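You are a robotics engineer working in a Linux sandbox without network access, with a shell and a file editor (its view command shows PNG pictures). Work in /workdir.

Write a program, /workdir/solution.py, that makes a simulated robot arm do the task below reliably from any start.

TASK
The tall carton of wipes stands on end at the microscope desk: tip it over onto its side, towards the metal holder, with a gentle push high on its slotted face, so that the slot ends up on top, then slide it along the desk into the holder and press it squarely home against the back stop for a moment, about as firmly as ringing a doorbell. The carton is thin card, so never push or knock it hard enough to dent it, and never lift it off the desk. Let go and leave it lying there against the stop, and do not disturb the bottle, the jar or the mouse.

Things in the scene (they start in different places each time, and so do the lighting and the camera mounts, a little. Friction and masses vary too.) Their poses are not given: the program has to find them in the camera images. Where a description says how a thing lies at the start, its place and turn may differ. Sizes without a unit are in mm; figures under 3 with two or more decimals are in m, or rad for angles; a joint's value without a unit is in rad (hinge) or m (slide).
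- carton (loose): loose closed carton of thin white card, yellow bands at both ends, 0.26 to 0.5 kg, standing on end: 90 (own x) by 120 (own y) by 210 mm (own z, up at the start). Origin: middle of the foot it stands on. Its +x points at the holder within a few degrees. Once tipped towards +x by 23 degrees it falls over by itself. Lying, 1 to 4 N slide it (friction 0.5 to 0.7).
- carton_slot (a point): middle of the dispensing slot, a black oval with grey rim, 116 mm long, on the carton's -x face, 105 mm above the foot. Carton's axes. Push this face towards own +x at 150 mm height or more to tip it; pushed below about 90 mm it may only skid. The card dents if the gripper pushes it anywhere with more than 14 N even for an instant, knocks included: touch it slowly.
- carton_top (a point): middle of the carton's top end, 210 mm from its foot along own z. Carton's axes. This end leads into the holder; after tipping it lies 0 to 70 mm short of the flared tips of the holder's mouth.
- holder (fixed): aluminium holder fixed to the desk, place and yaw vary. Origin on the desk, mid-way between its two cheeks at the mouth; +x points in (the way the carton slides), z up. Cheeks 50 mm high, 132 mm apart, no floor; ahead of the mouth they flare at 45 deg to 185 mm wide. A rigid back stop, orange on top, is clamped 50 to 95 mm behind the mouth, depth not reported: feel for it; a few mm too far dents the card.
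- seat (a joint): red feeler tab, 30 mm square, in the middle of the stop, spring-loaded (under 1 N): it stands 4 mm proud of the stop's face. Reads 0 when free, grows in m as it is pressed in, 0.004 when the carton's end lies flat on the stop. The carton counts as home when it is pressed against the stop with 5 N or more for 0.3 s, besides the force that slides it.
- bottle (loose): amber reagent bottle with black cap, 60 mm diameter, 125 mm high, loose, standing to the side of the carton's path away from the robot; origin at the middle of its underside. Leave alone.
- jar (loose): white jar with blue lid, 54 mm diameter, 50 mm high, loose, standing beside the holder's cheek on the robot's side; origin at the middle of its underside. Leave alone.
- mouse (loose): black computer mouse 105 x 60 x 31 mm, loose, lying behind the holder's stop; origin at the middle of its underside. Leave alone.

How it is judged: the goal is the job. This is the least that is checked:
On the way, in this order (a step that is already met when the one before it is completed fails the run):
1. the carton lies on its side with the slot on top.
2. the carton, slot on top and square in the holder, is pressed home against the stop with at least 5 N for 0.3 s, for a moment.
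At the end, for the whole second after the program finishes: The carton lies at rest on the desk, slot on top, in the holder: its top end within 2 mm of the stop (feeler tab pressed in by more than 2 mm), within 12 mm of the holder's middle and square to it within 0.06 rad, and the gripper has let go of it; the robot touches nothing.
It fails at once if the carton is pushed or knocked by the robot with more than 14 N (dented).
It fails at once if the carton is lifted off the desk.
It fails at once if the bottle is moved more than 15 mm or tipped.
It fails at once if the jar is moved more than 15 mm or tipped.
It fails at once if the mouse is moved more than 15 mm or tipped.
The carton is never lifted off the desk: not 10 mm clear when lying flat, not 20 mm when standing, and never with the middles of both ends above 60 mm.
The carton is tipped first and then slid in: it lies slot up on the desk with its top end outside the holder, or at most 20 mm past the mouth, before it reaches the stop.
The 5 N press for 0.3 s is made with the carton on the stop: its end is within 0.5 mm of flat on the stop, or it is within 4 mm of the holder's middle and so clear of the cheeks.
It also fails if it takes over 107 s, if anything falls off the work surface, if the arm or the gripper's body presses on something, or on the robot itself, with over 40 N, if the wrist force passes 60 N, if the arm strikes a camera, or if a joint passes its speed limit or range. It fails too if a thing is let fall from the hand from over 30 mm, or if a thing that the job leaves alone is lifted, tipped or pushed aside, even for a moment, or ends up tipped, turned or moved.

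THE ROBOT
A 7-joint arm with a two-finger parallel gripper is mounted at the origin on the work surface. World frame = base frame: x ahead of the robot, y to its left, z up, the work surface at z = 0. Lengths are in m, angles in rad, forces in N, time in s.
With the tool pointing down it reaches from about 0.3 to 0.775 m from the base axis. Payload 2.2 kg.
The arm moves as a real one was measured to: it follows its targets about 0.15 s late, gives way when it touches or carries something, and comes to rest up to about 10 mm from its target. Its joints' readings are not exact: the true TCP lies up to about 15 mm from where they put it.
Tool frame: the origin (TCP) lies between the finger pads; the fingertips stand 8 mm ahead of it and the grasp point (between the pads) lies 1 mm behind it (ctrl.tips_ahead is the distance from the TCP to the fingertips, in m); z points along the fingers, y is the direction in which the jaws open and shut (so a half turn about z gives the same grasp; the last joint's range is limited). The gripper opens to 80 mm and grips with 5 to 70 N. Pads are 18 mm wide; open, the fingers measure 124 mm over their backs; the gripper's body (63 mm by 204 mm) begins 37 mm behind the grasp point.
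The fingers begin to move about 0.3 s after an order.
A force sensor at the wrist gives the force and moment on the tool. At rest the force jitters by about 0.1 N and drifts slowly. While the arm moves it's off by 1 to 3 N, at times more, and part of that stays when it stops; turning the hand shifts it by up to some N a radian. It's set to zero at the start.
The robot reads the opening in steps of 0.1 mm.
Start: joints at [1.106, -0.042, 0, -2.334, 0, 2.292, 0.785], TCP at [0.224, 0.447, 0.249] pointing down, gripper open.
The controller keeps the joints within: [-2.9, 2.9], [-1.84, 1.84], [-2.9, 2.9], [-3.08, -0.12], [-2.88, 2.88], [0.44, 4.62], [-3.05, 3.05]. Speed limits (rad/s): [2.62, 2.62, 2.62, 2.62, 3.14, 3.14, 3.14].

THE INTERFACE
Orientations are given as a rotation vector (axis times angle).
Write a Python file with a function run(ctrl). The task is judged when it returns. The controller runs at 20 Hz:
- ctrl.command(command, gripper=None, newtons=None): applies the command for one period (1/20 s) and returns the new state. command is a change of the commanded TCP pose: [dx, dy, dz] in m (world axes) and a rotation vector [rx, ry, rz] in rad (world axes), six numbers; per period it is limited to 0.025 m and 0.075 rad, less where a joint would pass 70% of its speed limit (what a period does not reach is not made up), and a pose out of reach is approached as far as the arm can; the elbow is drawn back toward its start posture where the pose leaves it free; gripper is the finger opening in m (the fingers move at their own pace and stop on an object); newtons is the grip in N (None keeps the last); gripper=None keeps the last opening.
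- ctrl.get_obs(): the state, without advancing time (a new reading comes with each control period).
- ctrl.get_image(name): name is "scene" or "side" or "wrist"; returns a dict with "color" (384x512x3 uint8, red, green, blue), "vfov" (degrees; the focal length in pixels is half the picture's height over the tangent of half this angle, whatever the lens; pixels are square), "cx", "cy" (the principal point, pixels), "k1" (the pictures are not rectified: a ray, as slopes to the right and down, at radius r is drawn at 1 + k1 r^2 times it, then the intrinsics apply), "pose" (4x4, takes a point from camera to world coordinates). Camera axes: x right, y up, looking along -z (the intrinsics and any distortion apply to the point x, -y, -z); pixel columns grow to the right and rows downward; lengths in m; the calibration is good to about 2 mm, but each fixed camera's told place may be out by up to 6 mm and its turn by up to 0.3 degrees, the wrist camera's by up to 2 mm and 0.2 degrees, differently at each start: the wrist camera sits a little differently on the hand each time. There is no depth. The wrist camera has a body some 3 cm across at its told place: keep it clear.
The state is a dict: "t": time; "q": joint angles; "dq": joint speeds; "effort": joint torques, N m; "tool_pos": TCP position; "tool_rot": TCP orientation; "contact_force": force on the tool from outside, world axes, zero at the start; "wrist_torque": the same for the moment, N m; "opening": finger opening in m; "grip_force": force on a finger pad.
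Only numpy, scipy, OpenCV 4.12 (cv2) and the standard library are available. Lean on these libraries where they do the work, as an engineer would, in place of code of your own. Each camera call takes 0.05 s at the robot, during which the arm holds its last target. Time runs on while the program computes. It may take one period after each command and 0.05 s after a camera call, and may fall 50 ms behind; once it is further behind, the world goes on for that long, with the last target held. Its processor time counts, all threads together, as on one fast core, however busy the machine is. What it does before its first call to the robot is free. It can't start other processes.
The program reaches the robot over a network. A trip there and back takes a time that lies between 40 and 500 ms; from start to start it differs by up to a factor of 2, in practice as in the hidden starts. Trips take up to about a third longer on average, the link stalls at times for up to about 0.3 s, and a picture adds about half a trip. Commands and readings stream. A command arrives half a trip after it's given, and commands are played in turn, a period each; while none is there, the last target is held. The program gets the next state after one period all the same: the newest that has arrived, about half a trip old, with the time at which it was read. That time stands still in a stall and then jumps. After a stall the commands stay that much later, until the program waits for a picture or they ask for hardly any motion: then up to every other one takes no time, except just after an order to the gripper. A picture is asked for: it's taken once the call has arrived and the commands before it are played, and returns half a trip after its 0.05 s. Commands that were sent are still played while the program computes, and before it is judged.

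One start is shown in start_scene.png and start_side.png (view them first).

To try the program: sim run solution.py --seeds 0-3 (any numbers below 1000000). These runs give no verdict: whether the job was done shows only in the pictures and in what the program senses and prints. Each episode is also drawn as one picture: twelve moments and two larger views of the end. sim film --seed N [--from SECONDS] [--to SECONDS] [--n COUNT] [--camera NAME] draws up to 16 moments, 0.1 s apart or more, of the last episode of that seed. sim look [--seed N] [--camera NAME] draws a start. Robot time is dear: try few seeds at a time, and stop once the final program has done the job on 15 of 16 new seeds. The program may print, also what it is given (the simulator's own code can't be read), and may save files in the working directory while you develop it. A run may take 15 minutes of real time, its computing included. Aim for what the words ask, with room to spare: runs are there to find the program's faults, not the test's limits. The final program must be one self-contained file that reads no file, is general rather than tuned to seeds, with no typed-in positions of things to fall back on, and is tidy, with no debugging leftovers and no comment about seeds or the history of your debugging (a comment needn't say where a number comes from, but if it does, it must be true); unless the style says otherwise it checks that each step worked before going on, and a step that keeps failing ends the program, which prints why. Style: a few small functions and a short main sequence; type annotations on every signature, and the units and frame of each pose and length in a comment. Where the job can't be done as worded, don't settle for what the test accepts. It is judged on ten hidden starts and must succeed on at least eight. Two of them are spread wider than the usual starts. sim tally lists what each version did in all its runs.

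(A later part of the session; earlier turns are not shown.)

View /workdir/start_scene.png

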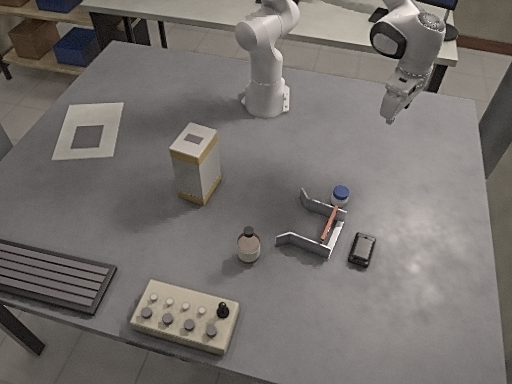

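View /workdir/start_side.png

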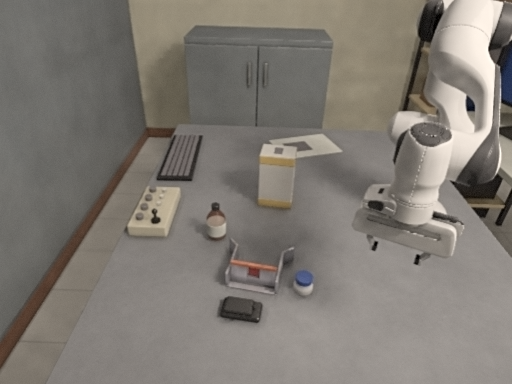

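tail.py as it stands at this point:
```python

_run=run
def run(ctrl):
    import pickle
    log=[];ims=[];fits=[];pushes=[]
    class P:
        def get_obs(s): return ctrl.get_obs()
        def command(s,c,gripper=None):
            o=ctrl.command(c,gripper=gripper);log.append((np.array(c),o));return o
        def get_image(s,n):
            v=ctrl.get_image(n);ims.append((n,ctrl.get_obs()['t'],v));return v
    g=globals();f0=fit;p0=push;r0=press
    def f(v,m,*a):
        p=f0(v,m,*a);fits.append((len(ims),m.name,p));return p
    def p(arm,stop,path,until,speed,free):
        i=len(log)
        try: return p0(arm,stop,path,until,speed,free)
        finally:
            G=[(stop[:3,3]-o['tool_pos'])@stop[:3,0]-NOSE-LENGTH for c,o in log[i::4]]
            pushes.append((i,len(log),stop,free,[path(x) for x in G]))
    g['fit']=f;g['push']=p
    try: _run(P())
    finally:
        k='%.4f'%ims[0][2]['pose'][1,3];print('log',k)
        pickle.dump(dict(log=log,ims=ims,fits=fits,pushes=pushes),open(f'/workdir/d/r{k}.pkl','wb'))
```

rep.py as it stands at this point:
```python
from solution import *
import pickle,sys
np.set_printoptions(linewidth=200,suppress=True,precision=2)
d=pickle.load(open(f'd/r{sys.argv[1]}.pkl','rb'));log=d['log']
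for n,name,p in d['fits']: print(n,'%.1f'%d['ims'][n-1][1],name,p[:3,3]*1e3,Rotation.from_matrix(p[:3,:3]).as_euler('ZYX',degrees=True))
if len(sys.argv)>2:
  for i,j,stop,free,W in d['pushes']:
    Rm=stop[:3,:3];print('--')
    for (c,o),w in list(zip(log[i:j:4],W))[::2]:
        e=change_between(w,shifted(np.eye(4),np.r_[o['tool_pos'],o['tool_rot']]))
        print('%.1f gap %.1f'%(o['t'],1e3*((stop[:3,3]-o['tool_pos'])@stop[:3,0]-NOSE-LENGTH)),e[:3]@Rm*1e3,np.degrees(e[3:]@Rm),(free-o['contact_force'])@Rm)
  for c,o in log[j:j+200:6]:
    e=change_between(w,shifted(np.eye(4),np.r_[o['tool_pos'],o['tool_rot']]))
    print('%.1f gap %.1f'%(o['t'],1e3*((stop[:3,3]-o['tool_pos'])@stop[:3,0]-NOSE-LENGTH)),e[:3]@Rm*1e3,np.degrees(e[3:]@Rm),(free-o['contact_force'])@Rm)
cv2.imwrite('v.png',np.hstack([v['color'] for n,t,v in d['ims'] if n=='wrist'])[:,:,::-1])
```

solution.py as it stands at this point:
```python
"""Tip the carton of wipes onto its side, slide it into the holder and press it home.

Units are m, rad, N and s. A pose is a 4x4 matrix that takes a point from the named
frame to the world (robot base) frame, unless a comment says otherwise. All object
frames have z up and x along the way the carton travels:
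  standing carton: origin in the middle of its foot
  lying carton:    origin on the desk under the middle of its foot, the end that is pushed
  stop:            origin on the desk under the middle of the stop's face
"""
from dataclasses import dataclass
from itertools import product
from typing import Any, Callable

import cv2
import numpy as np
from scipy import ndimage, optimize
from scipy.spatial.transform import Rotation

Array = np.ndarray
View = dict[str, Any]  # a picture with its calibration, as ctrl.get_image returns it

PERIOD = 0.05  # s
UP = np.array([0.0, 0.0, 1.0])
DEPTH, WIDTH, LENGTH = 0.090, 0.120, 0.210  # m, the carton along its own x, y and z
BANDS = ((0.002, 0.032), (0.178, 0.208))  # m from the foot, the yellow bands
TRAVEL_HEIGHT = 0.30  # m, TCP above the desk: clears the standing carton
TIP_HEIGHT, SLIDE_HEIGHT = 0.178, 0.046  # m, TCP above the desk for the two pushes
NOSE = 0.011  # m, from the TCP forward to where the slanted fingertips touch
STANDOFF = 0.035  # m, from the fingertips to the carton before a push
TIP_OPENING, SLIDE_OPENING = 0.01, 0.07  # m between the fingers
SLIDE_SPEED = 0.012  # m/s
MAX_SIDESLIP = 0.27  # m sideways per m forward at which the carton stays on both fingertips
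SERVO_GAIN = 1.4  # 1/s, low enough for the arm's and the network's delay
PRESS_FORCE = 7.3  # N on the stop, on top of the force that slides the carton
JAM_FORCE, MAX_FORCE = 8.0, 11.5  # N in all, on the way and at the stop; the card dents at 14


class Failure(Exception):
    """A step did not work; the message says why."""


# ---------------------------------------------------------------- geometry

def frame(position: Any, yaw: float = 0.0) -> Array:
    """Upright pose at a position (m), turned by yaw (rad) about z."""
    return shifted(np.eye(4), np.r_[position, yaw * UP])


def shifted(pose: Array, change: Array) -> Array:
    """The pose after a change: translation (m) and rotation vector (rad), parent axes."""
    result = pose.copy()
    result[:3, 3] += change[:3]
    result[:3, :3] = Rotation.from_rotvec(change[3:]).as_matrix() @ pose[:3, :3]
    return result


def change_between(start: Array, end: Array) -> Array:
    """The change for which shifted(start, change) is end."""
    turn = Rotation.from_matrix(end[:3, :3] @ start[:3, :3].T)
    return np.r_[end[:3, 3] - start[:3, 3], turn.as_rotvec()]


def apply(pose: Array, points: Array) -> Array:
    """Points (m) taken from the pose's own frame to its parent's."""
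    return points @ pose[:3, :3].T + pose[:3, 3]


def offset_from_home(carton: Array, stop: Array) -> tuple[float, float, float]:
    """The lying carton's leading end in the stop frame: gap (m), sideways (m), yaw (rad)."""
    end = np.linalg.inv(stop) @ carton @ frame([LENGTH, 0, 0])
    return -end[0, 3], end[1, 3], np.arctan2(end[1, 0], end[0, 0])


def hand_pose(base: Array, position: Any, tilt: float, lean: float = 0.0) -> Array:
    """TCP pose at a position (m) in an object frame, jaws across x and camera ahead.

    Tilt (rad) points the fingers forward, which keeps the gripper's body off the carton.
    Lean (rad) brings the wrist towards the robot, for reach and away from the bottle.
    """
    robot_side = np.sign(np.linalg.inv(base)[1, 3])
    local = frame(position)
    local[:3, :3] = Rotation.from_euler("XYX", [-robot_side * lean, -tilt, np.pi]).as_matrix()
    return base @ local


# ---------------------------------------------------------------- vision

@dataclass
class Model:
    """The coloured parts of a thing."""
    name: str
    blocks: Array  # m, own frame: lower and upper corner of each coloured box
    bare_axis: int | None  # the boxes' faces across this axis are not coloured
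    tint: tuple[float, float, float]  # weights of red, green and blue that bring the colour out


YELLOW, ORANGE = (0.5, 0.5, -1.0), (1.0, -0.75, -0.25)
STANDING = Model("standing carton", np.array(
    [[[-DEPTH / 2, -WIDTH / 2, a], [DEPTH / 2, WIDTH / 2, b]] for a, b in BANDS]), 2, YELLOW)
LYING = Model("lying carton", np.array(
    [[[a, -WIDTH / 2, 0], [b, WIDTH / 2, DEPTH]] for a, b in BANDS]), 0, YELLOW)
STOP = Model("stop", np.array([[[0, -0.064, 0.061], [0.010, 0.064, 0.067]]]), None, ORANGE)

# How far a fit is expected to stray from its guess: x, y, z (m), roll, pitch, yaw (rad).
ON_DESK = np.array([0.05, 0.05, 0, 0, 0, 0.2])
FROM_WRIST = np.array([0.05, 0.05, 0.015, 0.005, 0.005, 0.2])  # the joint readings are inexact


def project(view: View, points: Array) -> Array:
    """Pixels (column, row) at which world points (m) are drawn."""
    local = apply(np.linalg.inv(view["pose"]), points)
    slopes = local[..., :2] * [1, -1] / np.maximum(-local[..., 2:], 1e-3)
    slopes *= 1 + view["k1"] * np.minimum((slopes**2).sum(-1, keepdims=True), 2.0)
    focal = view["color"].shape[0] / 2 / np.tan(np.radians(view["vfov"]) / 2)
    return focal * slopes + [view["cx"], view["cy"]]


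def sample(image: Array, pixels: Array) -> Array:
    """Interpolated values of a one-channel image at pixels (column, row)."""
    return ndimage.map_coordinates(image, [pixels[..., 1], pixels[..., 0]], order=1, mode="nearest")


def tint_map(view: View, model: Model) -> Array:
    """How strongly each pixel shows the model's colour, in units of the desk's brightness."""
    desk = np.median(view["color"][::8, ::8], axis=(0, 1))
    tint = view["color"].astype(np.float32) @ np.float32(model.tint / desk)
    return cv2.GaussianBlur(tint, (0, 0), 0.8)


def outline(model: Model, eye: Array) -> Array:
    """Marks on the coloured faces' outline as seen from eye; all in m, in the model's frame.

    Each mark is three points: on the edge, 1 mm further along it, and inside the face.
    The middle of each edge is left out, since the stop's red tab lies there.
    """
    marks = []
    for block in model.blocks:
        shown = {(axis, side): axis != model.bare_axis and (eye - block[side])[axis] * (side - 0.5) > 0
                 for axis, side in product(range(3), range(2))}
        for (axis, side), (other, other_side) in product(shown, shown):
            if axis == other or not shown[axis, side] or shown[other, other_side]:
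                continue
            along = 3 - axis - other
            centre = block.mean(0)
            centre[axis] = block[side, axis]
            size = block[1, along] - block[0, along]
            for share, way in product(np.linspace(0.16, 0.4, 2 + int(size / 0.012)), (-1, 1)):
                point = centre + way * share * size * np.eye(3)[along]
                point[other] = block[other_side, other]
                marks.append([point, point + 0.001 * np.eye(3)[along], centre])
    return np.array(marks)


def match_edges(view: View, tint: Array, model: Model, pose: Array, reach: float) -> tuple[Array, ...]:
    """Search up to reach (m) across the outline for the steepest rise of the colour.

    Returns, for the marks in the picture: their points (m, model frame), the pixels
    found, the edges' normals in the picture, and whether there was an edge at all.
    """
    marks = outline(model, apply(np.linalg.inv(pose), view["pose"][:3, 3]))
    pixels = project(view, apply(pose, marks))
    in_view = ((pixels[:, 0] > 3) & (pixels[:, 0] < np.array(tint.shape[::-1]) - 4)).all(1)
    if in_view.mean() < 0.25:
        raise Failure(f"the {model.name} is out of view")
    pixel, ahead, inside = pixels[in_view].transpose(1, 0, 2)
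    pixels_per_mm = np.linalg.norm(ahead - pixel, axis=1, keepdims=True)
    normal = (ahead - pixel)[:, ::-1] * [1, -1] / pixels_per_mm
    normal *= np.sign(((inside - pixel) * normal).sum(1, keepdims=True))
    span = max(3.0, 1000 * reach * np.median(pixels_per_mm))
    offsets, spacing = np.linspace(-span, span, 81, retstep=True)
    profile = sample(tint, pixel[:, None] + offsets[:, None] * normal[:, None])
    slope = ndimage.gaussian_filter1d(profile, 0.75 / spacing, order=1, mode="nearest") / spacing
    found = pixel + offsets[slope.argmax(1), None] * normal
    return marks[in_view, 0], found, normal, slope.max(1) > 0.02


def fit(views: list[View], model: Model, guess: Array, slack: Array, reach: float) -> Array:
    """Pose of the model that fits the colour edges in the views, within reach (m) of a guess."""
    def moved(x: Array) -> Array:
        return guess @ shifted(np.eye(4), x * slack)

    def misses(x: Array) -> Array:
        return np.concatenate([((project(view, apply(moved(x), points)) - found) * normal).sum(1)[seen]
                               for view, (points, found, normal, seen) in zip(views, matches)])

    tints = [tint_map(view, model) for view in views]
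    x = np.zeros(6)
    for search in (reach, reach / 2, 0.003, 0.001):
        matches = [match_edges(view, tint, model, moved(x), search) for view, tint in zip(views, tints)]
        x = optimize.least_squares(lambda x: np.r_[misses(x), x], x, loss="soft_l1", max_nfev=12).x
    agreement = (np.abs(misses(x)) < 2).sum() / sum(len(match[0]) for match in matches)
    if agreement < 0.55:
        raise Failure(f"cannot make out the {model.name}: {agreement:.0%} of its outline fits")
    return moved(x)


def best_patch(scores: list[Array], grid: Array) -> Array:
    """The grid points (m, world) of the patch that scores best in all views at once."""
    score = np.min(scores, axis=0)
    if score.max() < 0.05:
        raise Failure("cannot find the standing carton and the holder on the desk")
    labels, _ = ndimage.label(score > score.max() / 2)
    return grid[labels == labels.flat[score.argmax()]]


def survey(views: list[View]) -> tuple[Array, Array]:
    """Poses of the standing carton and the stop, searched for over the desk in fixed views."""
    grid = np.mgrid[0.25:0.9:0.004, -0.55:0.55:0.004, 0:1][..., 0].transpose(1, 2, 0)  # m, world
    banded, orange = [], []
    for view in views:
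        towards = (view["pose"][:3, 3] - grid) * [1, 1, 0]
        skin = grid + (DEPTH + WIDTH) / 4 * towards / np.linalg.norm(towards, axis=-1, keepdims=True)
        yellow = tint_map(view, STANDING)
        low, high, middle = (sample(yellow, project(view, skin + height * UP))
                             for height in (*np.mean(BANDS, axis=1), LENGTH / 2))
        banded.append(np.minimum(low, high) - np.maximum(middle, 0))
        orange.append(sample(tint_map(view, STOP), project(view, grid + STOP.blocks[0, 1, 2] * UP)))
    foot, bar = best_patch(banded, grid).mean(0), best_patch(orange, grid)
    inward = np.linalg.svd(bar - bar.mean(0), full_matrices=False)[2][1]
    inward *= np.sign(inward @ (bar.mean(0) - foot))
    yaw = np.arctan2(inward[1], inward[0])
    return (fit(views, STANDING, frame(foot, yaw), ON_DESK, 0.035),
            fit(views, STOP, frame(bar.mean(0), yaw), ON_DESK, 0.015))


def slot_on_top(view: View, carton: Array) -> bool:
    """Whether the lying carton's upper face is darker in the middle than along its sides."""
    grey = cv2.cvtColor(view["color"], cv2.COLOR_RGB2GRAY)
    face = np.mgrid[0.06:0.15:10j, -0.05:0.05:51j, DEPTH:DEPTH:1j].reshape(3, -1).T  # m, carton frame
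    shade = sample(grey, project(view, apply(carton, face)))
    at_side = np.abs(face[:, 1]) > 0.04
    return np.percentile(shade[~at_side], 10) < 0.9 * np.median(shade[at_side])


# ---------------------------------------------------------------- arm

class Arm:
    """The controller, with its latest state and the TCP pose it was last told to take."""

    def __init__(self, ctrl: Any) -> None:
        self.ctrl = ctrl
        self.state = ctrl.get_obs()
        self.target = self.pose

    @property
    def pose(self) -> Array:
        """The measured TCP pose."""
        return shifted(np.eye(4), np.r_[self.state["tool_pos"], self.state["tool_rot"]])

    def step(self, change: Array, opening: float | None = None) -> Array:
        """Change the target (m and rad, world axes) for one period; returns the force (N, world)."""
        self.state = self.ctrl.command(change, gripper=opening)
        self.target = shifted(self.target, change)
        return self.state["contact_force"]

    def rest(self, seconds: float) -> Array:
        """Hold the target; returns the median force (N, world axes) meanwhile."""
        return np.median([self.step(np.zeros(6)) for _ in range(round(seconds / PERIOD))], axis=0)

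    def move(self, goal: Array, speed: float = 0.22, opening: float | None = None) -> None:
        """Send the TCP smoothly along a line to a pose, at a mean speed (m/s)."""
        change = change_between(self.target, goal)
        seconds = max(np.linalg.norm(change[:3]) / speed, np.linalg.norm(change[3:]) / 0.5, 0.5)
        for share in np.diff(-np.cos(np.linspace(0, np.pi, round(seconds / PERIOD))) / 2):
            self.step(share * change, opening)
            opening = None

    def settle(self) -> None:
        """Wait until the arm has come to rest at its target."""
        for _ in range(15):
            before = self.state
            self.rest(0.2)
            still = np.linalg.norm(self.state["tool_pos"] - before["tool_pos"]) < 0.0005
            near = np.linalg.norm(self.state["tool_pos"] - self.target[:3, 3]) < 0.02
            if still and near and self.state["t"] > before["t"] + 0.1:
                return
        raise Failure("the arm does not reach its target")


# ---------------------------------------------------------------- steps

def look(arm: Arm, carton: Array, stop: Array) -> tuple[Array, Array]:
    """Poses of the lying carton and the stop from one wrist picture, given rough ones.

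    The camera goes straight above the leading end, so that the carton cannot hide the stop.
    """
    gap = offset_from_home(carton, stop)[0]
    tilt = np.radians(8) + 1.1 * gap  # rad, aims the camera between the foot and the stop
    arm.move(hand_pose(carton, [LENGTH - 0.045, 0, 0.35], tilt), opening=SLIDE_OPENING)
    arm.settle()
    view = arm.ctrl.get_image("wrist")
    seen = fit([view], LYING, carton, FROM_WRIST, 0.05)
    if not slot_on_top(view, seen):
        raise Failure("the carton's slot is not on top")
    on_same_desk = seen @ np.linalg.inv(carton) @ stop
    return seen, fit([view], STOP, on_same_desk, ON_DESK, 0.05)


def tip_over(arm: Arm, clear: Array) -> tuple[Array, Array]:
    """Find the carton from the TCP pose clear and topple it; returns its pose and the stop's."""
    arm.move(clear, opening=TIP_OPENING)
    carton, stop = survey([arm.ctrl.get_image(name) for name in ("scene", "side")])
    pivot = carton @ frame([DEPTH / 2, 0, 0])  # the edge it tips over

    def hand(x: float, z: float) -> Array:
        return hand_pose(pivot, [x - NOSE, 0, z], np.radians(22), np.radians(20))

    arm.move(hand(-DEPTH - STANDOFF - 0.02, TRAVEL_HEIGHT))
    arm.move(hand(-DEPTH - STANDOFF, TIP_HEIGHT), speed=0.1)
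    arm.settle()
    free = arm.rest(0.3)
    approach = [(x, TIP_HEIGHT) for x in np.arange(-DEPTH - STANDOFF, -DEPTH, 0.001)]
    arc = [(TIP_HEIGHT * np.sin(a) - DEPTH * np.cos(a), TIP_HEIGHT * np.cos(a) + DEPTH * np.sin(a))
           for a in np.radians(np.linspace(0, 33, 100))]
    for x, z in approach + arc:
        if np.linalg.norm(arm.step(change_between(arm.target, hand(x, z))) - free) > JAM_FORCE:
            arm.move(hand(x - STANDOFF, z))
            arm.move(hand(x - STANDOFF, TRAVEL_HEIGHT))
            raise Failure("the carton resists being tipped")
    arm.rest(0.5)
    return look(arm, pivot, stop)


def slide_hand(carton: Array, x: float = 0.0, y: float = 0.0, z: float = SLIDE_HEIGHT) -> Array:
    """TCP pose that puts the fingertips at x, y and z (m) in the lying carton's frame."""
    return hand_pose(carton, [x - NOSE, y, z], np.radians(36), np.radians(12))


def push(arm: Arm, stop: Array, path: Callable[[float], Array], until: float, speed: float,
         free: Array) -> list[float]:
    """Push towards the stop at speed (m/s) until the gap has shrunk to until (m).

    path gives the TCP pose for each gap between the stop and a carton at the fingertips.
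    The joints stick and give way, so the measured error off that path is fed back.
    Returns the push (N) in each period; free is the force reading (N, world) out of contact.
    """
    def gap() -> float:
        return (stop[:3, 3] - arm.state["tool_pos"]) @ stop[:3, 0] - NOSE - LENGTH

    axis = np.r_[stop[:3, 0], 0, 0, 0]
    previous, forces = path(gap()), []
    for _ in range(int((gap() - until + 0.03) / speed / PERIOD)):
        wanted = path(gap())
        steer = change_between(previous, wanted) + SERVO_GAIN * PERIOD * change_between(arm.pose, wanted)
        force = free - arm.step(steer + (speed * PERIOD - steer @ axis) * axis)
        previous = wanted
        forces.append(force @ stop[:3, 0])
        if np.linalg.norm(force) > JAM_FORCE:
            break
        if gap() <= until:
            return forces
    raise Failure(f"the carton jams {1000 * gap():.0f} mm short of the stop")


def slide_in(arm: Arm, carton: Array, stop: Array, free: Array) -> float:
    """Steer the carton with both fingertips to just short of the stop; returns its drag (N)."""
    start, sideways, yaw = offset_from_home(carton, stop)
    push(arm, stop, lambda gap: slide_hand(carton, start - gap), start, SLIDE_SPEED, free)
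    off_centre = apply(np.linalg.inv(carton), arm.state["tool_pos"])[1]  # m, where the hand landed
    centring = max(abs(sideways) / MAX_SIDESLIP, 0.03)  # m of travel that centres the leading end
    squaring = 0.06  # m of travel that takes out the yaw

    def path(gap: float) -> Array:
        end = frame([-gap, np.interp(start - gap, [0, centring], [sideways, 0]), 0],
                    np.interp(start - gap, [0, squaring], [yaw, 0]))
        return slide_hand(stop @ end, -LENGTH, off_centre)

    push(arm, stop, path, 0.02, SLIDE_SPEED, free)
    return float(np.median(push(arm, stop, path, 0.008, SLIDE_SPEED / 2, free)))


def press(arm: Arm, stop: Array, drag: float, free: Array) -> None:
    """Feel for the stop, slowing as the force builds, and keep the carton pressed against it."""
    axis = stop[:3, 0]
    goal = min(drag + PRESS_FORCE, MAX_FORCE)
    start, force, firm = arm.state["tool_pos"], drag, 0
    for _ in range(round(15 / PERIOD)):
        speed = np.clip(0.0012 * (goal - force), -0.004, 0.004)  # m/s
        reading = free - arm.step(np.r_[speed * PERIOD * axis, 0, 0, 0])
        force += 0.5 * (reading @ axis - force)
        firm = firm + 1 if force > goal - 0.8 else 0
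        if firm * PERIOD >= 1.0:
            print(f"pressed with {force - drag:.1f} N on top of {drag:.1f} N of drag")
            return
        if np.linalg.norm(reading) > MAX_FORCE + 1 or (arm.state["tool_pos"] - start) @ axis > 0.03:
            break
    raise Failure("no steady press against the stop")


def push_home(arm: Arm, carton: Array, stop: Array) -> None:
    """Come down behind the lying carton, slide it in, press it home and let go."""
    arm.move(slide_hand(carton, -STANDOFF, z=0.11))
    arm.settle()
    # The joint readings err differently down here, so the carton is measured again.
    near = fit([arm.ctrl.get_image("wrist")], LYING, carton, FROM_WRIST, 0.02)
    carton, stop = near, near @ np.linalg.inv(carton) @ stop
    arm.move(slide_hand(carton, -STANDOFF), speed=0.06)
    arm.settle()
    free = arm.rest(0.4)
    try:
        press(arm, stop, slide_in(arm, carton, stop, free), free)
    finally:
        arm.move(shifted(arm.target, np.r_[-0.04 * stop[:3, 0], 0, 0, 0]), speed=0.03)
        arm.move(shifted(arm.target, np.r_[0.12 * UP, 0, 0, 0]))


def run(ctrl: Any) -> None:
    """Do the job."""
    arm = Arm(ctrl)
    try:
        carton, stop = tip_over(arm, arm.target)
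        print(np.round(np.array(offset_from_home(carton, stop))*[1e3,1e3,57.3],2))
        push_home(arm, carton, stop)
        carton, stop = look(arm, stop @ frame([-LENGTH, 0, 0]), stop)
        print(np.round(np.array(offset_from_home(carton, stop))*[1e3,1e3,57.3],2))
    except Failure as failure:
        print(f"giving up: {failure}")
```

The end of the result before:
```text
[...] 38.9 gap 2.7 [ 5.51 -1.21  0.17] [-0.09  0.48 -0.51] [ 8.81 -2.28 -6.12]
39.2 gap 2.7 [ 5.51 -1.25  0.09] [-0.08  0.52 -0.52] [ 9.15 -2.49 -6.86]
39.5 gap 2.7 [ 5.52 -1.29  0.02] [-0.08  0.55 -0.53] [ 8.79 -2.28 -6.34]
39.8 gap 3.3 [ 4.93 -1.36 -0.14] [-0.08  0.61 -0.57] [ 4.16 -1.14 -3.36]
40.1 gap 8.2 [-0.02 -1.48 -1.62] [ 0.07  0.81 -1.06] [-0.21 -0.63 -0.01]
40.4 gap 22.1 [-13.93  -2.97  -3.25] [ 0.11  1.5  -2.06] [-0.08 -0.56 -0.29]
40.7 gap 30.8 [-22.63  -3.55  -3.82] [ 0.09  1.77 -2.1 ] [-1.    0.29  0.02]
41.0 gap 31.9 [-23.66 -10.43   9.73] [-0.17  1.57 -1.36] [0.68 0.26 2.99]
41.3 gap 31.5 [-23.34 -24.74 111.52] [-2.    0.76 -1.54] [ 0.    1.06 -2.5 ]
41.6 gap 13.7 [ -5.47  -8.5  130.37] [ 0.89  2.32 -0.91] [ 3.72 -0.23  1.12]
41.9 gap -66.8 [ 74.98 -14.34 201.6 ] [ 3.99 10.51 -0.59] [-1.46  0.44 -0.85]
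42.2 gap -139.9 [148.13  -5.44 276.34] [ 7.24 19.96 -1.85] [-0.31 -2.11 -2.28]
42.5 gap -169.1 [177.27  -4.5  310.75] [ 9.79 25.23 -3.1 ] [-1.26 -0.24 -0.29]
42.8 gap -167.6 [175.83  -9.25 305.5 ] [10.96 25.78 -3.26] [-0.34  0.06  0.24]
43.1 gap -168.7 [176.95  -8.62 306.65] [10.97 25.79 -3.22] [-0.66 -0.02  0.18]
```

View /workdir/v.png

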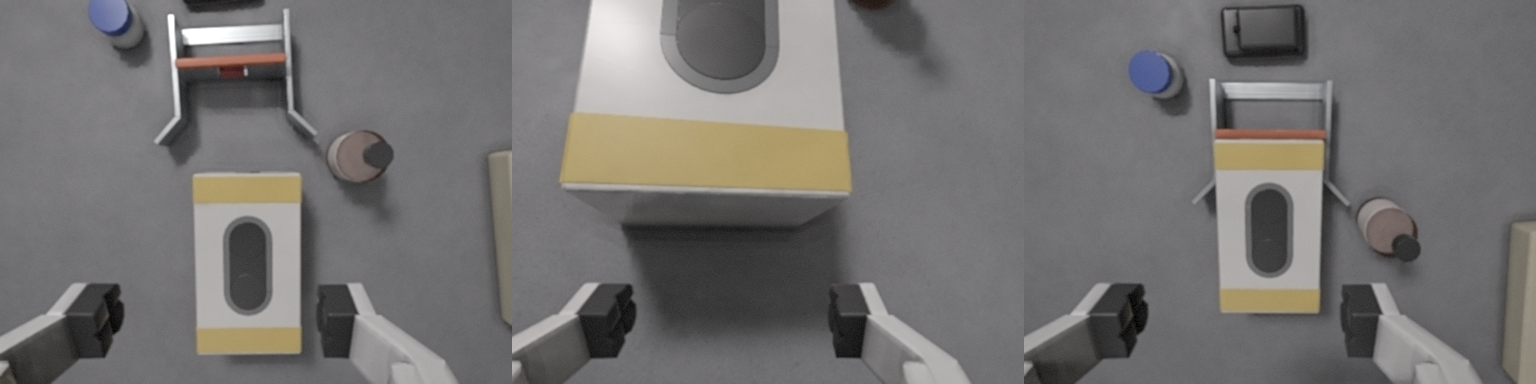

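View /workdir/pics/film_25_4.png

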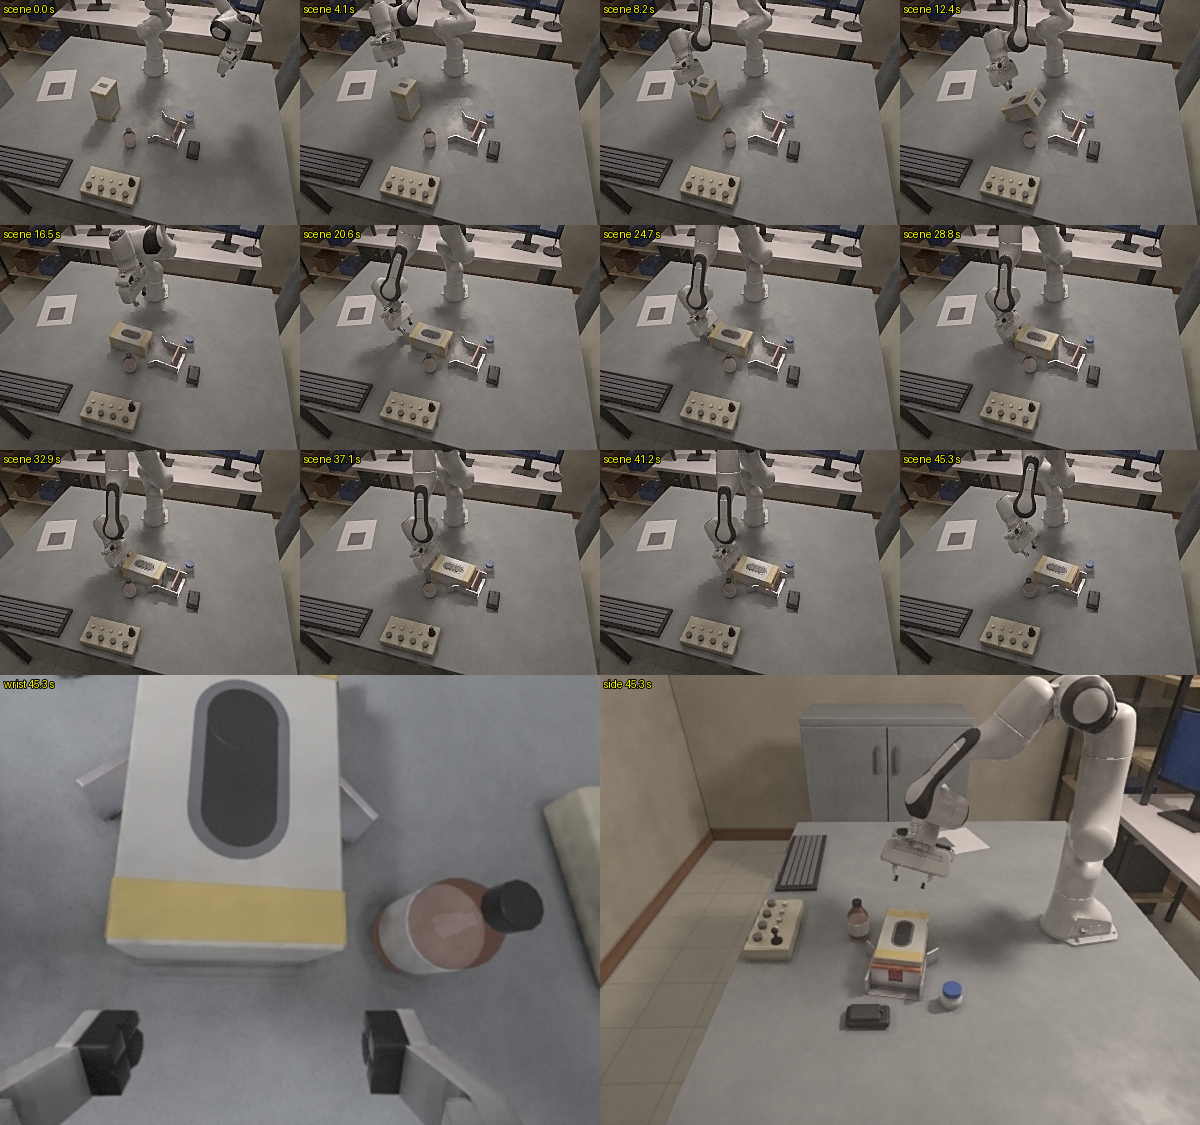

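```bash
cd /workdir; python3 - <<'E'
s=open('/workdir/solution.py').read()
s=s[:s.index('def slide_hand(')]+'''def slide_hand(carton: Array, x: float, y: float = 0.0, z: float = SLIDE_HEIGHT) -> Array:
    """TCP pose that puts the fingertips at x, y and z (m) in the lying carton's frame."""
    return hand_pose(carton, [x - NOSE, y, z], np.radians(36), np.radians(12))


def slide_in(pusher: Pusher, carton: Array) -> float:
    """Steer the carton with both fingertips to just short of the stop; returns its drag (N)."""
    start, sideways, yaw = offset_from_home(carton, pusher.stop)
    pusher.follow(lambda gap: slide_hand(carton, start - gap), start, SLIDE_SPEED)
    off_centre = apply(np.linalg.inv(carton), pusher.arm.state["tool_pos"])[1]  # m, where the hand met it
    centring = max(abs(sideways) / MAX_SIDESLIP, 0.03)  # m of travel that centres the leading end
    squaring = 0.06  # m of travel that takes out the yaw

    def path(gap: float) -> Array:
        end = frame([-gap, np.interp(start - gap, [0, centring], [sideways, 0]), 0],
                    np.interp(start - gap, [0, squaring], [yaw, 0]))
        return slide_hand(pusher.stop @ end, -LENGTH, off_centre)

    pusher.follow(path, 0.025, SLIDE_SPEED)
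    return float(np.median(pusher.follow(path, 0.009, SLIDE_SPEED / 2)))


def press(pusher: Pusher, drag: float) -> None:
    """Feel for the stop, slowing as the force builds, and keep the carton pressed on it for 1 s."""
    held, firm = pusher.arm.pose, 0
    for _ in range(round(18 / PERIOD)):
        on_stop, total = pusher.thrust() - drag, np.linalg.norm(pusher.force)
        firm = firm + 1 if on_stop > PRESS_FORCE - 0.8 else 0
        if firm * PERIOD >= 1.0:
            print(f"pressed home with {on_stop:.1f} N on top of {drag:.1f} N of drag")
            return
        if total > MAX_FORCE + 1 or pusher.gap() < -0.015:
            break
        to_go = min(PRESS_FORCE - on_stop, MAX_FORCE - total)  # N
        pusher.step(lambda gap: held, min(YIELD * to_go, 0.004))
    raise Failure("no steady press against the stop")


def push_home(arm: Arm, carton: Array, stop: Array) -> None:
    """Come down behind the lying carton, slide it in, press it home and let go."""
    arm.move(slide_hand(carton, -STANDOFF, z=0.11))
    arm.settle()
    # The joint readings err differently down here, so the carton is measured again.
    near = fit([arm.ctrl.get_image("wrist")], LYING, carton, FROM_WRIST, 0.02)
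    carton, stop = near, near @ np.linalg.inv(carton) @ stop
    arm.move(slide_hand(carton, -STANDOFF), speed=0.06)
    arm.settle()
    pusher = Pusher(arm, stop)
    try:
        press(pusher, slide_in(pusher, carton))
    finally:
        arm.move(shifted(arm.target, np.r_[-0.04 * stop[:3, 0], 0, 0, 0]), speed=0.025)
        arm.move(shifted(arm.target, np.r_[0.12 * UP, 0, 0, 0]))


def run(ctrl: Any) -> None:
    """Do the job."""
    arm = Arm(ctrl)
    try:
        carton, stop = tip_over(arm, arm.target)
        print(np.round(np.array(offset_from_home(carton, stop))*[1e3,1e3,57.3],2))
        push_home(arm, carton, stop)
        carton, stop = look(arm, stop @ frame([-LENGTH, 0, 0]), stop)
        print(np.round(np.array(offset_from_home(carton, stop))*[1e3,1e3,57.3],2))
    except Failure as failure:
        print(f"giving up: {failure}")
'''
s=s.replace('''

# ---------------------------------------------------------------- steps
''','''

class Pusher:
    """Pushes towards the stop. Made while the hand is at rest and touches nothing."""

    def __init__(self, arm: Arm, stop: Array) -> None:
        self.arm, self.stop = arm, stop
        self.free = arm.rest(0.4)  # N, world axes: the force reading out of contact
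        self.force = np.zeros(3)  # N, stop axes: on the carton, smoothed

    def gap(self) -> float:
        """Distance (m) that a carton at the fingertips has left to the stop."""
        return (self.stop[:3, 3] - self.arm.state["tool_pos"]) @ self.stop[:3, 0] - NOSE - LENGTH

    def thrust(self) -> float:
        """Forward force (N), less the desk friction that bearing down on the carton adds."""
        return self.force[0] + FRICTION * self.force[2]

    def step(self, path: Path, speed: float) -> None:
        """Advance for one period at speed (m/s).

        The joints stick, so the measured error off the path is fed back. The fingertips
        cling to the card, so the hand also gives way to forces across the push.
        """
        axes, wanted = np.kron(np.eye(2), self.stop[:3, :3]), path(self.gap())
        rate = change_between(wanted, path(self.gap() - speed * PERIOD)) @ axes / PERIOD
        rate += SERVO_GAINS * (change_between(self.arm.pose, wanted) @ axes)
        rate[:3] -= YIELD * (self.force + BEAR_DOWN * UP)
        rate[0] = speed
        reading = self.free - self.arm.step(axes @ rate * PERIOD)
        self.force += 0.5 * (reading @ self.stop[:3, :3] - self.force)

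    def follow(self, path: Path, until: float, speed: float) -> list[float]:
        """Advance at speed (m/s) until the gap is down to until (m); returns the thrusts (N)."""
        thrusts = []
        for _ in range(int((max(self.gap() - until, 0) + 0.03) / speed / PERIOD)):
            self.step(path, speed)
            thrusts.append(self.thrust())
            if np.linalg.norm(self.force) > JAM_FORCE:
                break
            if self.gap() <= until:
                return thrusts
        raise Failure(f"the carton jams {1000 * self.gap():.0f} mm short of the stop")


# ---------------------------------------------------------------- steps
''')
s=s.replace("SERVO_GAIN = 1.4  # 1/s, low enough for the arm's and the network's delay\n","""SERVO_GAINS = np.array([0, 1.4, 0.4, 1.4, 1.4, 1.4])  # 1/s, along and about the stop's x, y and z
YIELD = 0.0012  # m/s of hand speed per N of force error
BEAR_DOWN = 0.4  # N, keeps the carton's foot on the desk
FRICTION = 0.6  # carton on desk
""")
s=s.replace("NOSE = 0.011","NOSE = 0.013").replace("speed: float = 0.22","speed: float = 0.16").replace("change[3:]) / 0.5, 0.5","change[3:]) / 0.4, 0.5")
s=s.replace("returns it\n","returns it\nPath = Callable[[float], Array]  # the TCP pose for each gap (m) between carton and stop\n",1)
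open('/workdir/solution.py','w').write(s)
E
cat > tail.py <<'E'

_run=run
def run(ctrl):
    import pickle
    log=[];ims=[];fits=[];steps=[]
    class P:
        def get_obs(s): return ctrl.get_obs()
        def command(s,c,gripper=None):
            o=ctrl.command(c,gripper=gripper);log.append((np.array(c),o));return o
        def get_image(s,n):
            v=ctrl.get_image(n);ims.append((n,ctrl.get_obs()['t'],v));return v
    g=globals();f0=fit;s0=Pusher.step
    def f(v,m,*a):
        p=f0(v,m,*a);fits.append((len(ims),m.name,p));return p
    def st(s,path,speed):
        s0(s,path,speed);e=change_between(path(s.gap()),s.arm.pose);R=s.stop[:3,:3]
        steps.append(np.r_[s.arm.state['t'],s.gap()*1e3,speed*1e3,(e[:3]@R)[1:]*1e3,np.degrees(e[3:]@R),s.force,np.linalg.norm(s.force)])
    g['fit']=f;Pusher.step=st
    try: _run(P())
    finally:
        k='%.4f'%ims[0][2]['pose'][1,3];print('log',k)
        pickle.dump(dict(log=log,ims=ims,fits=fits,steps=np.array(steps)),open(f'/workdir/d/r{k}.pkl','wb'))
E
cat > rep.py <<'E'
from solution import *
import pickle,sys
np.set_printoptions(linewidth=200,suppress=True,precision=2,threshold=100000)
d=pickle.load(open(f'd/r{sys.argv[1]}.pkl','rb'));log=d['log']
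for n,name,p in d['fits']: print(n,'%.1f'%d['ims'][n-1][1],name,p[:3,3]*1e3,Rotation.from_matrix(p[:3,:3]).as_euler('ZYX',degrees=True))
if len(sys.argv)>2: print('t gap v ey ez rx ry rz fx fy fz |f|');print(d['steps'][::int(sys.argv[2])])
cv2.imwrite('v.png',np.hstack([v['color'] for n,t,v in d['ims'] if n=='wrist'])[:,:,::-1])
E
cat solution.py tail.py > dev.py; sim run dev.py --seeds 4-5; python3 rep.py 0.3035 10;python3 rep.py 0.2755 10
```

```text
seed 4: ran (55.65 s, 0.1 s of it while the program computed)
  peaks (forces smoothed over 0.04 s; joint_speed as a share of its limit): {'wrist_N': 10.21, 'joint_speed': 0.49}
  printed:
    [150.47  13.56   1.85]
    pressed home with 7.1 N on top of 3.1 N of drag
    [ 1.78  3.88 -0.15]
    log 0.3035
seed 5: ran (51.42 s, 0.14 s of it while the program computed)
  peaks (forces smoothed over 0.04 s; joint_speed as a share of its limit): {'wrist_N': 9.36, 'joint_speed': 0.5}
  printed:
    [125.67 -12.    -2.79]
    pressed home with 7.4 N on top of 2.2 N of drag
    [ 1.3   0.24 -0.12]
    log 0.2755
seed 4 drawn, picture: /workdir/pics/film_27_4.png
seed 5 drawn, picture: /workdir/pics/film_27_5.png
2 run
2 0.9 standing carton [ 444.73 -161.75    0.  ] [81.49  0.    0.  ]
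2 0.9 stop [519.54 236.53   0.  ] [80.69  0.    0.  ]
3 18.6 lying carton [ 461.54 -124.67    3.23] [82.59 -0.08 -0.19]
3 18.6 stop [526.24 229.9    3.77] [80.74 -0.08 -0.19]
4 22.2 lying carton [ 455.99 -120.05    2.59] [83.17  0.52 -0.22]
5 54.3 lying carton [490.15  22.84   3.03] [80.35 -0.15 -0.38]
5 54.3 stop [529.48 230.99   3.61] [80.5  -0.15 -0.38]
t gap v ey ez rx ry rz fx fy fz |f|
[[ 25.32 182.15  12.    -0.11   3.45  -0.07  -0.72  -0.19  -0.04  -0.05   0.11   0.12]
 [ 25.82 179.23  12.    -0.55   2.69  -0.28  -0.57   0.14   0.2    0.1   -0.07   0.24]
 [ 26.32 173.28  12.    -0.32   1.21  -0.37  -0.12   0.44   0.09  -0.06  -0.     0.11]
 [ 26.82 167.38  12.    -0.11   0.23  -0.09   0.04   0.3    0.1    0.16   0.08   0.2 ]
 [ 27.32 161.63  12.     0.25  -0.51   0.14   0.11   0.26  -0.11   0.15  -0.18   0.26]
 [ 27.82 155.97  12.     0.53  -1.07   0.25   0.19   0.42   0.35   0.1   -0.36   0.51]
 [ 28.32 151.91  12.     0.63  -1.53   0.28   0.39   0.49   1.44  -0.01  -0.44   1.5 ]
 [ 28.82 150.3   12.     0.14  -1.62   0.17   0.43  -0.07   4.07  -0.56  -1.61   4.41]
 [ 29.32 143.17  12.     0.68  -1.51   0.16   0.09  -0.01   3.81  -0.22  -0.56   3.86]
 [ 29.82 136.64  12.     1.15  -1.37   0.12  -0.15   0.01   3.07   0.03   0.3    3.09]
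 [ 30.32 130.62  12.     1.21  -1.17   0.03  -0.25  -0.02   2.08  -0.2    1.03   2.33]
 [ 30.82 124.97  12.     1.13  -0.94  -0.08  -0.26  -0.03   2.12  -0.11   1.08   2.38]
 [ 31.32 119.42  12.     0.48  -0.97  -0.19  -0.06   0.06   2.73  -0.4    0.57   2.82]
 [ 31.82 113.96  12.     0.08  -0.97  -0.26   0.05   0.12   2.85  -0.63   0.03   2.92]
 [ 32.32 108.3   12.     0.05  -0.97  -0.24   0.04   0.13   3.12  -0.3   -0.01   3.14]
 [ 32.82 102.39  12.     0.12  -0.98  -0.1    0.01   0.05   3.03  -0.49  -0.62   3.13]
 [ 33.32  96.46  12.    -0.8   -0.99  -0.02  -0.01  -0.01   3.44  -0.21  -0.66   3.51]
 [ 33.82  91.48  12.    -1.43  -1.33   0.07  -0.08  -0.28   4.16  -0.36  -2.28   4.76]
 [ 34.32  86.48  12.    -1.57  -1.58   0.16  -0.16  -0.57   5.49  -0.35  -3.77   6.67]
 [ 34.81  79.33  12.    -1.17  -1.28   0.22  -0.19  -0.39   4.07   0.16  -1.57   4.36]
 [ 35.32  72.07  12.    -0.25  -1.03   0.3   -0.12  -0.21   3.52   0.57  -0.4    3.58]
 [ 35.82  65.52  12.     0.06  -0.87   0.35  -0.04  -0.21   3.14   0.56  -0.26   3.2 ]
 [ 36.32  59.04  12.     0.05  -0.78   0.39  -0.02  -0.29   2.97   0.28  -0.37   3.  ]
 [ 36.82  52.66  12.    -0.1   -0.69   0.24  -0.03  -0.23   3.14  -0.03  -0.19   3.14]
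 [ 37.27  46.85  12.    -0.17  -0.62   0.07  -0.04  -0.11   3.15  -0.19  -0.05   3.15]
 [ 37.82  42.56  12.    -0.19  -0.58  -0.03  -0.02  -0.08   3.29   0.45  -0.14   3.32]
 [ 38.32  36.04  12.    -0.07  -0.52  -0.04  -0.01  -0.01   3.43   0.19  -0.44   3.46]
 [ 38.81  30.18  12.     0.11  -0.44  -0.01   0.03   0.02   3.28   0.05  -0.25   3.29]
 [ 39.32  24.12   6.     0.39  -0.33   0.04   0.06   0.03   3.05   0.23  -0.39   3.09]
 [ 39.82  18.56   6.     0.71  -0.23   0.05   0.08   0.03   3.01   0.31  -0.51   3.07]
 [ 40.32  15.97   6.     0.91  -0.16   0.06   0.14   0.     3.3    0.37  -0.51   3.36]
 [ 40.82  13.16   6.     1.15  -0.09   0.07   0.17   0.     3.46   0.48  -0.4    3.51]
 [ 41.32  10.41   6.     1.1   -0.04   0.06   0.2    0.02   3.36   0.3   -0.38   3.39]
 [ 41.82   7.33   4.    -0.22   0.07  -0.02  -0.01   0.02   2.91   0.03   0.01   2.91]
 [ 42.32   5.19   4.    -0.51   0.02  -0.05   0.01   0.01   3.33  -0.22  -0.66   3.4 ]
 [ 42.82   3.85   4.    -0.73  -0.02  -0.08   0.04  -0.04   3.95   0.01  -1.46   4.21]
 [ 43.32   2.05   4.    -0.59   0.1   -0.08   0.09  -0.04   4.03   0.18  -0.65   4.09]
 [ 43.82   0.27   4.    -0.37   0.16  -0.07   0.13  -0.     3.66   0.5   -0.51   3.73]
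 [ 44.32  -0.27   4.    -0.36   0.19  -0.07   0.21  -0.06   4.85  -0.    -0.73   4.9 ]
 [ 44.82  -0.49   4.    -0.37   0.2   -0.06   0.29  -0.13   6.04  -0.41  -1.21   6.18]
 [ 45.32  -0.69   4.    -0.41   0.23  -0.07   0.37  -0.18   7.42  -0.83  -1.56   7.63]
 [ 45.82  -0.86   3.29  -0.43   0.26  -0.07   0.44  -0.22   8.56  -1.29  -1.9    8.86]
 [ 46.32  -1.02   1.72  -0.45   0.3   -0.08   0.5   -0.25   9.79  -1.73  -1.93  10.13]
 [ 46.82  -1.07   1.51  -0.37   0.37  -0.08   0.56  -0.27   9.96  -1.03  -1.38  10.11]
 [ 47.32  -1.14   1.11  -0.17   0.41  -0.09   0.61  -0.27   9.98  -0.4   -1.05  10.04]
 [ 47.82  -1.24   0.96   0.13   0.4   -0.06   0.53  -0.23  10.13  -0.29  -0.97  10.18]
 [ 48.32  -1.42   0.61   0.76   0.35   0.05   0.13  -0.15  10.33  -0.56  -0.41  10.35]
 [ 48.82  -1.48   0.19   1.     0.34   0.08  -0.05  -0.08  10.17   0.14  -0.04  10.17]]
2 0.8 standing carton [453.19 -93.66   0.  ] [81.68  0.    0.  ]
2 0.8 stop [483.18 283.73   0.  ] [84.43  0.    0.  ]
3 17.0 lying carton [466.65 -52.93   3.86] [82.37 -0.22 -0.31]
3 17.0 stop [493.16 281.45   5.04] [85.17 -0.2  -0.32]
4 20.0 lying carton [461.24 -49.31   4.16] [82.97  0.71 -0.33]
5 50.0 lying carton [475.77  71.87   3.87] [84.78 -0.34 -0.49]
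5 50.0 stop [495.23 282.27   5.14] [84.9  -0.34 -0.49]
t gap v ey ez rx ry rz fx fy fz |f|
[[ 23.22 157.2   12.    -0.25   3.36   0.02  -0.81  -0.48  -0.01  -0.07  -0.05   0.08]
 [ 23.73 153.24  12.    -0.46   2.62  -0.12  -0.52  -0.1    0.24  -0.47   0.39   0.66]
 [ 24.23 147.5   12.     0.29   1.61  -0.18  -0.05   0.34   0.34  -0.17   0.01   0.38]
 [ 24.72 142.    12.     0.81   0.89  -0.23   0.19   0.78   0.04   0.2    0.16   0.26]
 [ 25.22 136.39  12.     0.79   0.18   0.02   0.25   0.82   0.48   0.42  -0.06   0.64]
 [ 25.72 130.7   12.     0.59  -0.27   0.22   0.23   0.63  -0.02   0.53  -0.24   0.58]
 [ 26.23 127.1   12.     0.15  -0.6    0.2    0.22  -0.1    2.2   -0.91  -1.35   2.74]
 [ 26.72 121.87  12.    -0.39  -0.39   0.17   0.08  -0.49   2.4   -0.12  -0.26   2.41]
 [ 27.23 115.93  12.    -0.41  -0.32   0.22  -0.17  -0.52   1.86   0.45   0.1    1.91]
 [ 27.72 110.49  12.    -0.42  -0.3    0.24  -0.28  -0.46   2.14   0.29   0.3    2.18]
 [ 28.22 105.2   12.    -0.45  -0.31   0.25  -0.32  -0.45   2.05   0.19  -0.11   2.06]
 [ 28.72  99.92  12.    -1.04  -0.46   0.11  -0.16  -0.31   3.     0.12  -0.67   3.07]
 [ 29.23  94.48  12.    -1.45  -0.65  -0.04  -0.06  -0.14   3.44   0.48  -1.48   3.77]
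 [ 29.73  89.26  12.    -1.84  -0.75  -0.08  -0.04  -0.07   4.22   0.32  -2.53   4.93]
 [ 30.23  84.05  12.    -2.24  -0.82  -0.06  -0.06  -0.06   4.68   0.68  -3.95   6.16]
 [ 30.73  76.63  12.    -0.19  -0.5    0.03  -0.1    0.07   3.36   1.24  -2.46   4.34]
 [ 31.23  69.67  12.     1.25  -0.21   0.    -0.01   0.3    3.43   0.56  -1.32   3.71]
 [ 31.72  63.28  12.     1.8   -0.03  -0.05   0.1    0.51   3.03   0.43  -0.43   3.09]
 [ 32.22  57.14  12.     1.53   0.04  -0.04   0.12   0.44   2.71   0.31  -0.6    2.79]
 [ 32.72  50.96  12.     1.32   0.12  -0.01   0.09   0.26   2.65  -0.16  -0.42   2.69]
 [ 33.23  44.22  12.     1.03   0.35   0.     0.04   0.15   2.21   0.11   0.24   2.22]
 [ 33.73  37.76  12.     0.79   0.6    0.     0.02   0.06   2.13   0.09   0.56   2.2 ]
 [ 34.22  31.53  12.     0.64   0.83  -0.     0.01  -0.01   1.61  -0.03   0.34   1.65]
 [ 34.73  25.05  12.     0.62   1.08  -0.     0.    -0.03   1.6    0.15   1.07   1.93]
 [ 35.23  20.42   6.     0.52   1.16   0.     0.03  -0.08   1.53  -0.05   1.08   1.87]
 [ 35.72  17.8    6.     0.31   1.16   0.01   0.02  -0.12   1.91  -0.25   0.5    1.99]
 [ 36.23  15.01   6.     0.2    1.17   0.03   0.01  -0.14   2.02   0.11   0.44   2.07]
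 [ 36.73  12.08   6.     0.13   1.22   0.04  -0.02  -0.13   2.16  -0.09   0.31   2.18]
 [ 37.22   9.24   6.     0.12   1.24   0.05  -0.02  -0.12   2.24   0.07   0.14   2.24]
 [ 37.72   7.03   4.    -0.13  -0.06   0.     0.02  -0.03   2.64  -0.1   -0.25   2.65]
 [ 38.22   5.25   4.    -0.22  -0.06   0.01   0.02  -0.07   2.89  -0.14  -0.62   2.96]
 [ 38.72   3.98   4.    -0.34  -0.09   0.01   0.04  -0.09   3.55  -0.19  -1.08   3.72]
 [ 39.22   2.34   4.    -0.37  -0.1    0.01   0.05  -0.08   3.7   -0.19  -1.38   3.95]
 [ 39.72   0.98   4.    -0.41  -0.12   0.01   0.07  -0.08   4.2   -0.35  -1.9    4.62]
 [ 40.23   0.73   4.    -0.46  -0.27   0.01   0.12  -0.12   5.8   -1.09  -3.66   6.94]
 [ 40.73   0.51   2.88  -0.51  -0.37   0.01   0.18  -0.12   7.39  -1.56  -5.17   9.15]
 [ 41.22   0.37   2.41  -0.62  -0.15  -0.04   0.3   -0.05   8.25  -2.46  -3.98   9.49]
 [ 41.73   0.27   2.7   -0.49   0.08  -0.06   0.38  -0.1    8.75  -1.39  -2.2    9.13]
 [ 42.22   0.2    1.6   -0.39   0.21  -0.06   0.44  -0.17   9.09  -0.41  -1.21   9.18]
 [ 42.72   0.16   1.33  -0.36   0.24  -0.07   0.5   -0.17   9.04  -0.13  -1.08   9.1 ]
 [ 43.22   0.17   1.37  -0.35   0.25  -0.08   0.56  -0.16   9.    -0.05  -1.12   9.07]
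 [ 43.73   0.16   1.52  -0.35   0.24  -0.09   0.6   -0.15   8.91  -0.04  -1.25   9.  ]
 [ 44.22   0.14   1.41  -0.34   0.24  -0.09   0.62  -0.14   9.2    0.01  -1.22   9.28]
 [ 44.73   0.12   0.52  -0.21   0.31  -0.03   0.38  -0.15   9.21   0.99  -0.2    9.27]
 [ 45.22   0.13  -0.05  -0.09   0.37   0.03   0.17  -0.16   9.18   1.38   0.75   9.31]]
```

```bash
cd /workdir; python3 - <<'E'
s=open('/workdir/solution.py').read()
s=s.replace("SLIDE_SPEED = 0.012","SLIDE_SPEED = 0.009").replace("SLIDE_SPEED / 2","0.005")
s=s.replace("rate[:3] -= YIELD *","rate[:3] -= YIELDS *").replace("YIELD * to_go","YIELDS[0] * to_go")
s=s.replace("YIELD = 0.0012  # m/s of hand speed per N of force error","YIELDS = np.array([0.0012, 0.001, 0.002])  # m/s per N of force error, along the stop's x, y and z")
open('/workdir/solution.py','w').write(s)
E
cat > tail2.py <<'E'

_follow=Pusher.follow
def follow(self,path,until,speed):
    r=_follow(self,path,until,speed)
    self.arm.rest(.4)
    v=self.arm.ctrl.get_image('wrist')
    try:
        c=fit([v],LYING,self.stop@frame([-LENGTH-self.gap(),apply(np.linalg.inv(self.stop),self.arm.pose[:3,3])[1],0]),np.array([.05,.05,.001,0,0,.2]),.012)
        h=np.linalg.inv(c)@self.arm.pose
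        print('gap %.1f'%(self.gap()*1e3),np.round(np.array(offset_from_home(c,self.stop))*[1e3,1e3,57.3],2),'hand',np.round(h[:3,3]*1e3,1),'yaw %.2f'%np.degrees(np.arctan2(h[0,1],-h[1,1])))
    except Failure as e: print(e)
    return r
Pusher.follow=follow
E
cat solution.py tail.py tail2.py > dev.py; sim run dev.py --seeds 4,6,7;python3 rep.py 0.3035
```

View /workdir/v.png

```text
seed 4: ran (64.19 s, 0.17 s of it while the program computed)
  peaks (forces smoothed over 0.04 s; joint_speed as a share of its limit): {'wrist_N': 10.47, 'joint_speed': 0.49}
  printed:
    [150.47  13.56   1.85]
    gap 146.5 [144.7   12.68   2.03] hand [-14.8   1.7  45.1] yaw -0.25
    gap 21.3 [18.72 -1.06  0.04] hand [-15.6   1.7  44.9] yaw -0.03
    gap 7.4 [ 5.71 -0.41  0.22] hand [-14.7   1.7  45. ] yaw -0.16
    pressed home with 7.1 N on top of 3.1 N of drag
    [ 1.72  3.33 -0.15]
    log 0.3035
seed 6: ran (62.21 s, 0.18 s of it while the program computed)
  peaks (forces smoothed over 0.04 s; joint_speed as a share of its limit): {'wrist_N': 10.67, 'joint_speed': 0.42}
  printed:
    [156.35   7.48   0.64]
    gap 155.2 [154.87   6.66   0.72] hand [-13.3   1.3  44.5] yaw -0.02
    gap 21.3 [20.42 -0.58  0.1 ] hand [-13.9   1.5  44.5] yaw -0.05
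    gap 7.6 [ 7.56 -0.21  0.1 ] hand [-13.    1.5  44.4] yaw -0.03
    pressed home with 7.1 N on top of 1.6 N of drag
    [1.34 4.54 0.02]
    log 0.2819
seed 7: ran (58.5 s, 0.17 s of it while the program computed)
  peaks (forces smoothed over 0.04 s; joint_speed as a share of its limit): {'wrist_N': 9.43, 'joint_speed': 0.45}
  printed:
    [117.29   2.41   1.36]
    gap 116.6 [116.03   2.8    1.53] hand [-13.6  -0.1  41.6] yaw 0.00
    gap 21.5 [20.84 -0.04  0.13] hand [-13.7  -0.1  41.8] yaw -0.13
    gap 7.4 [6.96 0.04 0.08] hand [-13.5  -0.2  41.7] yaw -0.08
    pressed home with 7.5 N on top of 2.1 N of drag
    [ 0.54  1.97 -0.44]
    log 0.2705
seed 4 drawn, picture: /workdir/pics/film_30_4.png
seed 6 drawn, picture: /workdir/pics/film_30_6.png
seed 7 drawn, picture: /workdir/pics/film_30_7.png
3 run
2 0.9 standing carton [ 444.73 -161.75    0.  ] [81.49  0.    0.  ]
2 0.9 stop [519.54 236.53   0.  ] [80.69  0.    0.  ]
3 18.6 lying carton [ 461.54 -124.67    3.23] [82.59 -0.08 -0.19]
3 18.6 stop [526.24 229.9    3.77] [80.74 -0.08 -0.19]
4 22.2 lying carton [ 455.99 -120.05    2.59] [83.17  0.52 -0.22]
5 30.6 lying carton [ 458.39 -114.55    2.4 ] [83.36  0.52 -0.22]
6 45.4 lying carton [483.74   8.88   2.94] [81.37  0.51 -0.24]
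7 48.8 lying carton [485.72  21.76   3.1 ] [81.54  0.51 -0.24]
8 62.8 lying carton [490.83  22.83   3.1 ] [80.39 -0.17 -0.36]
8 62.8 stop [529.47 231.03   3.74] [80.53 -0.17 -0.36]
```

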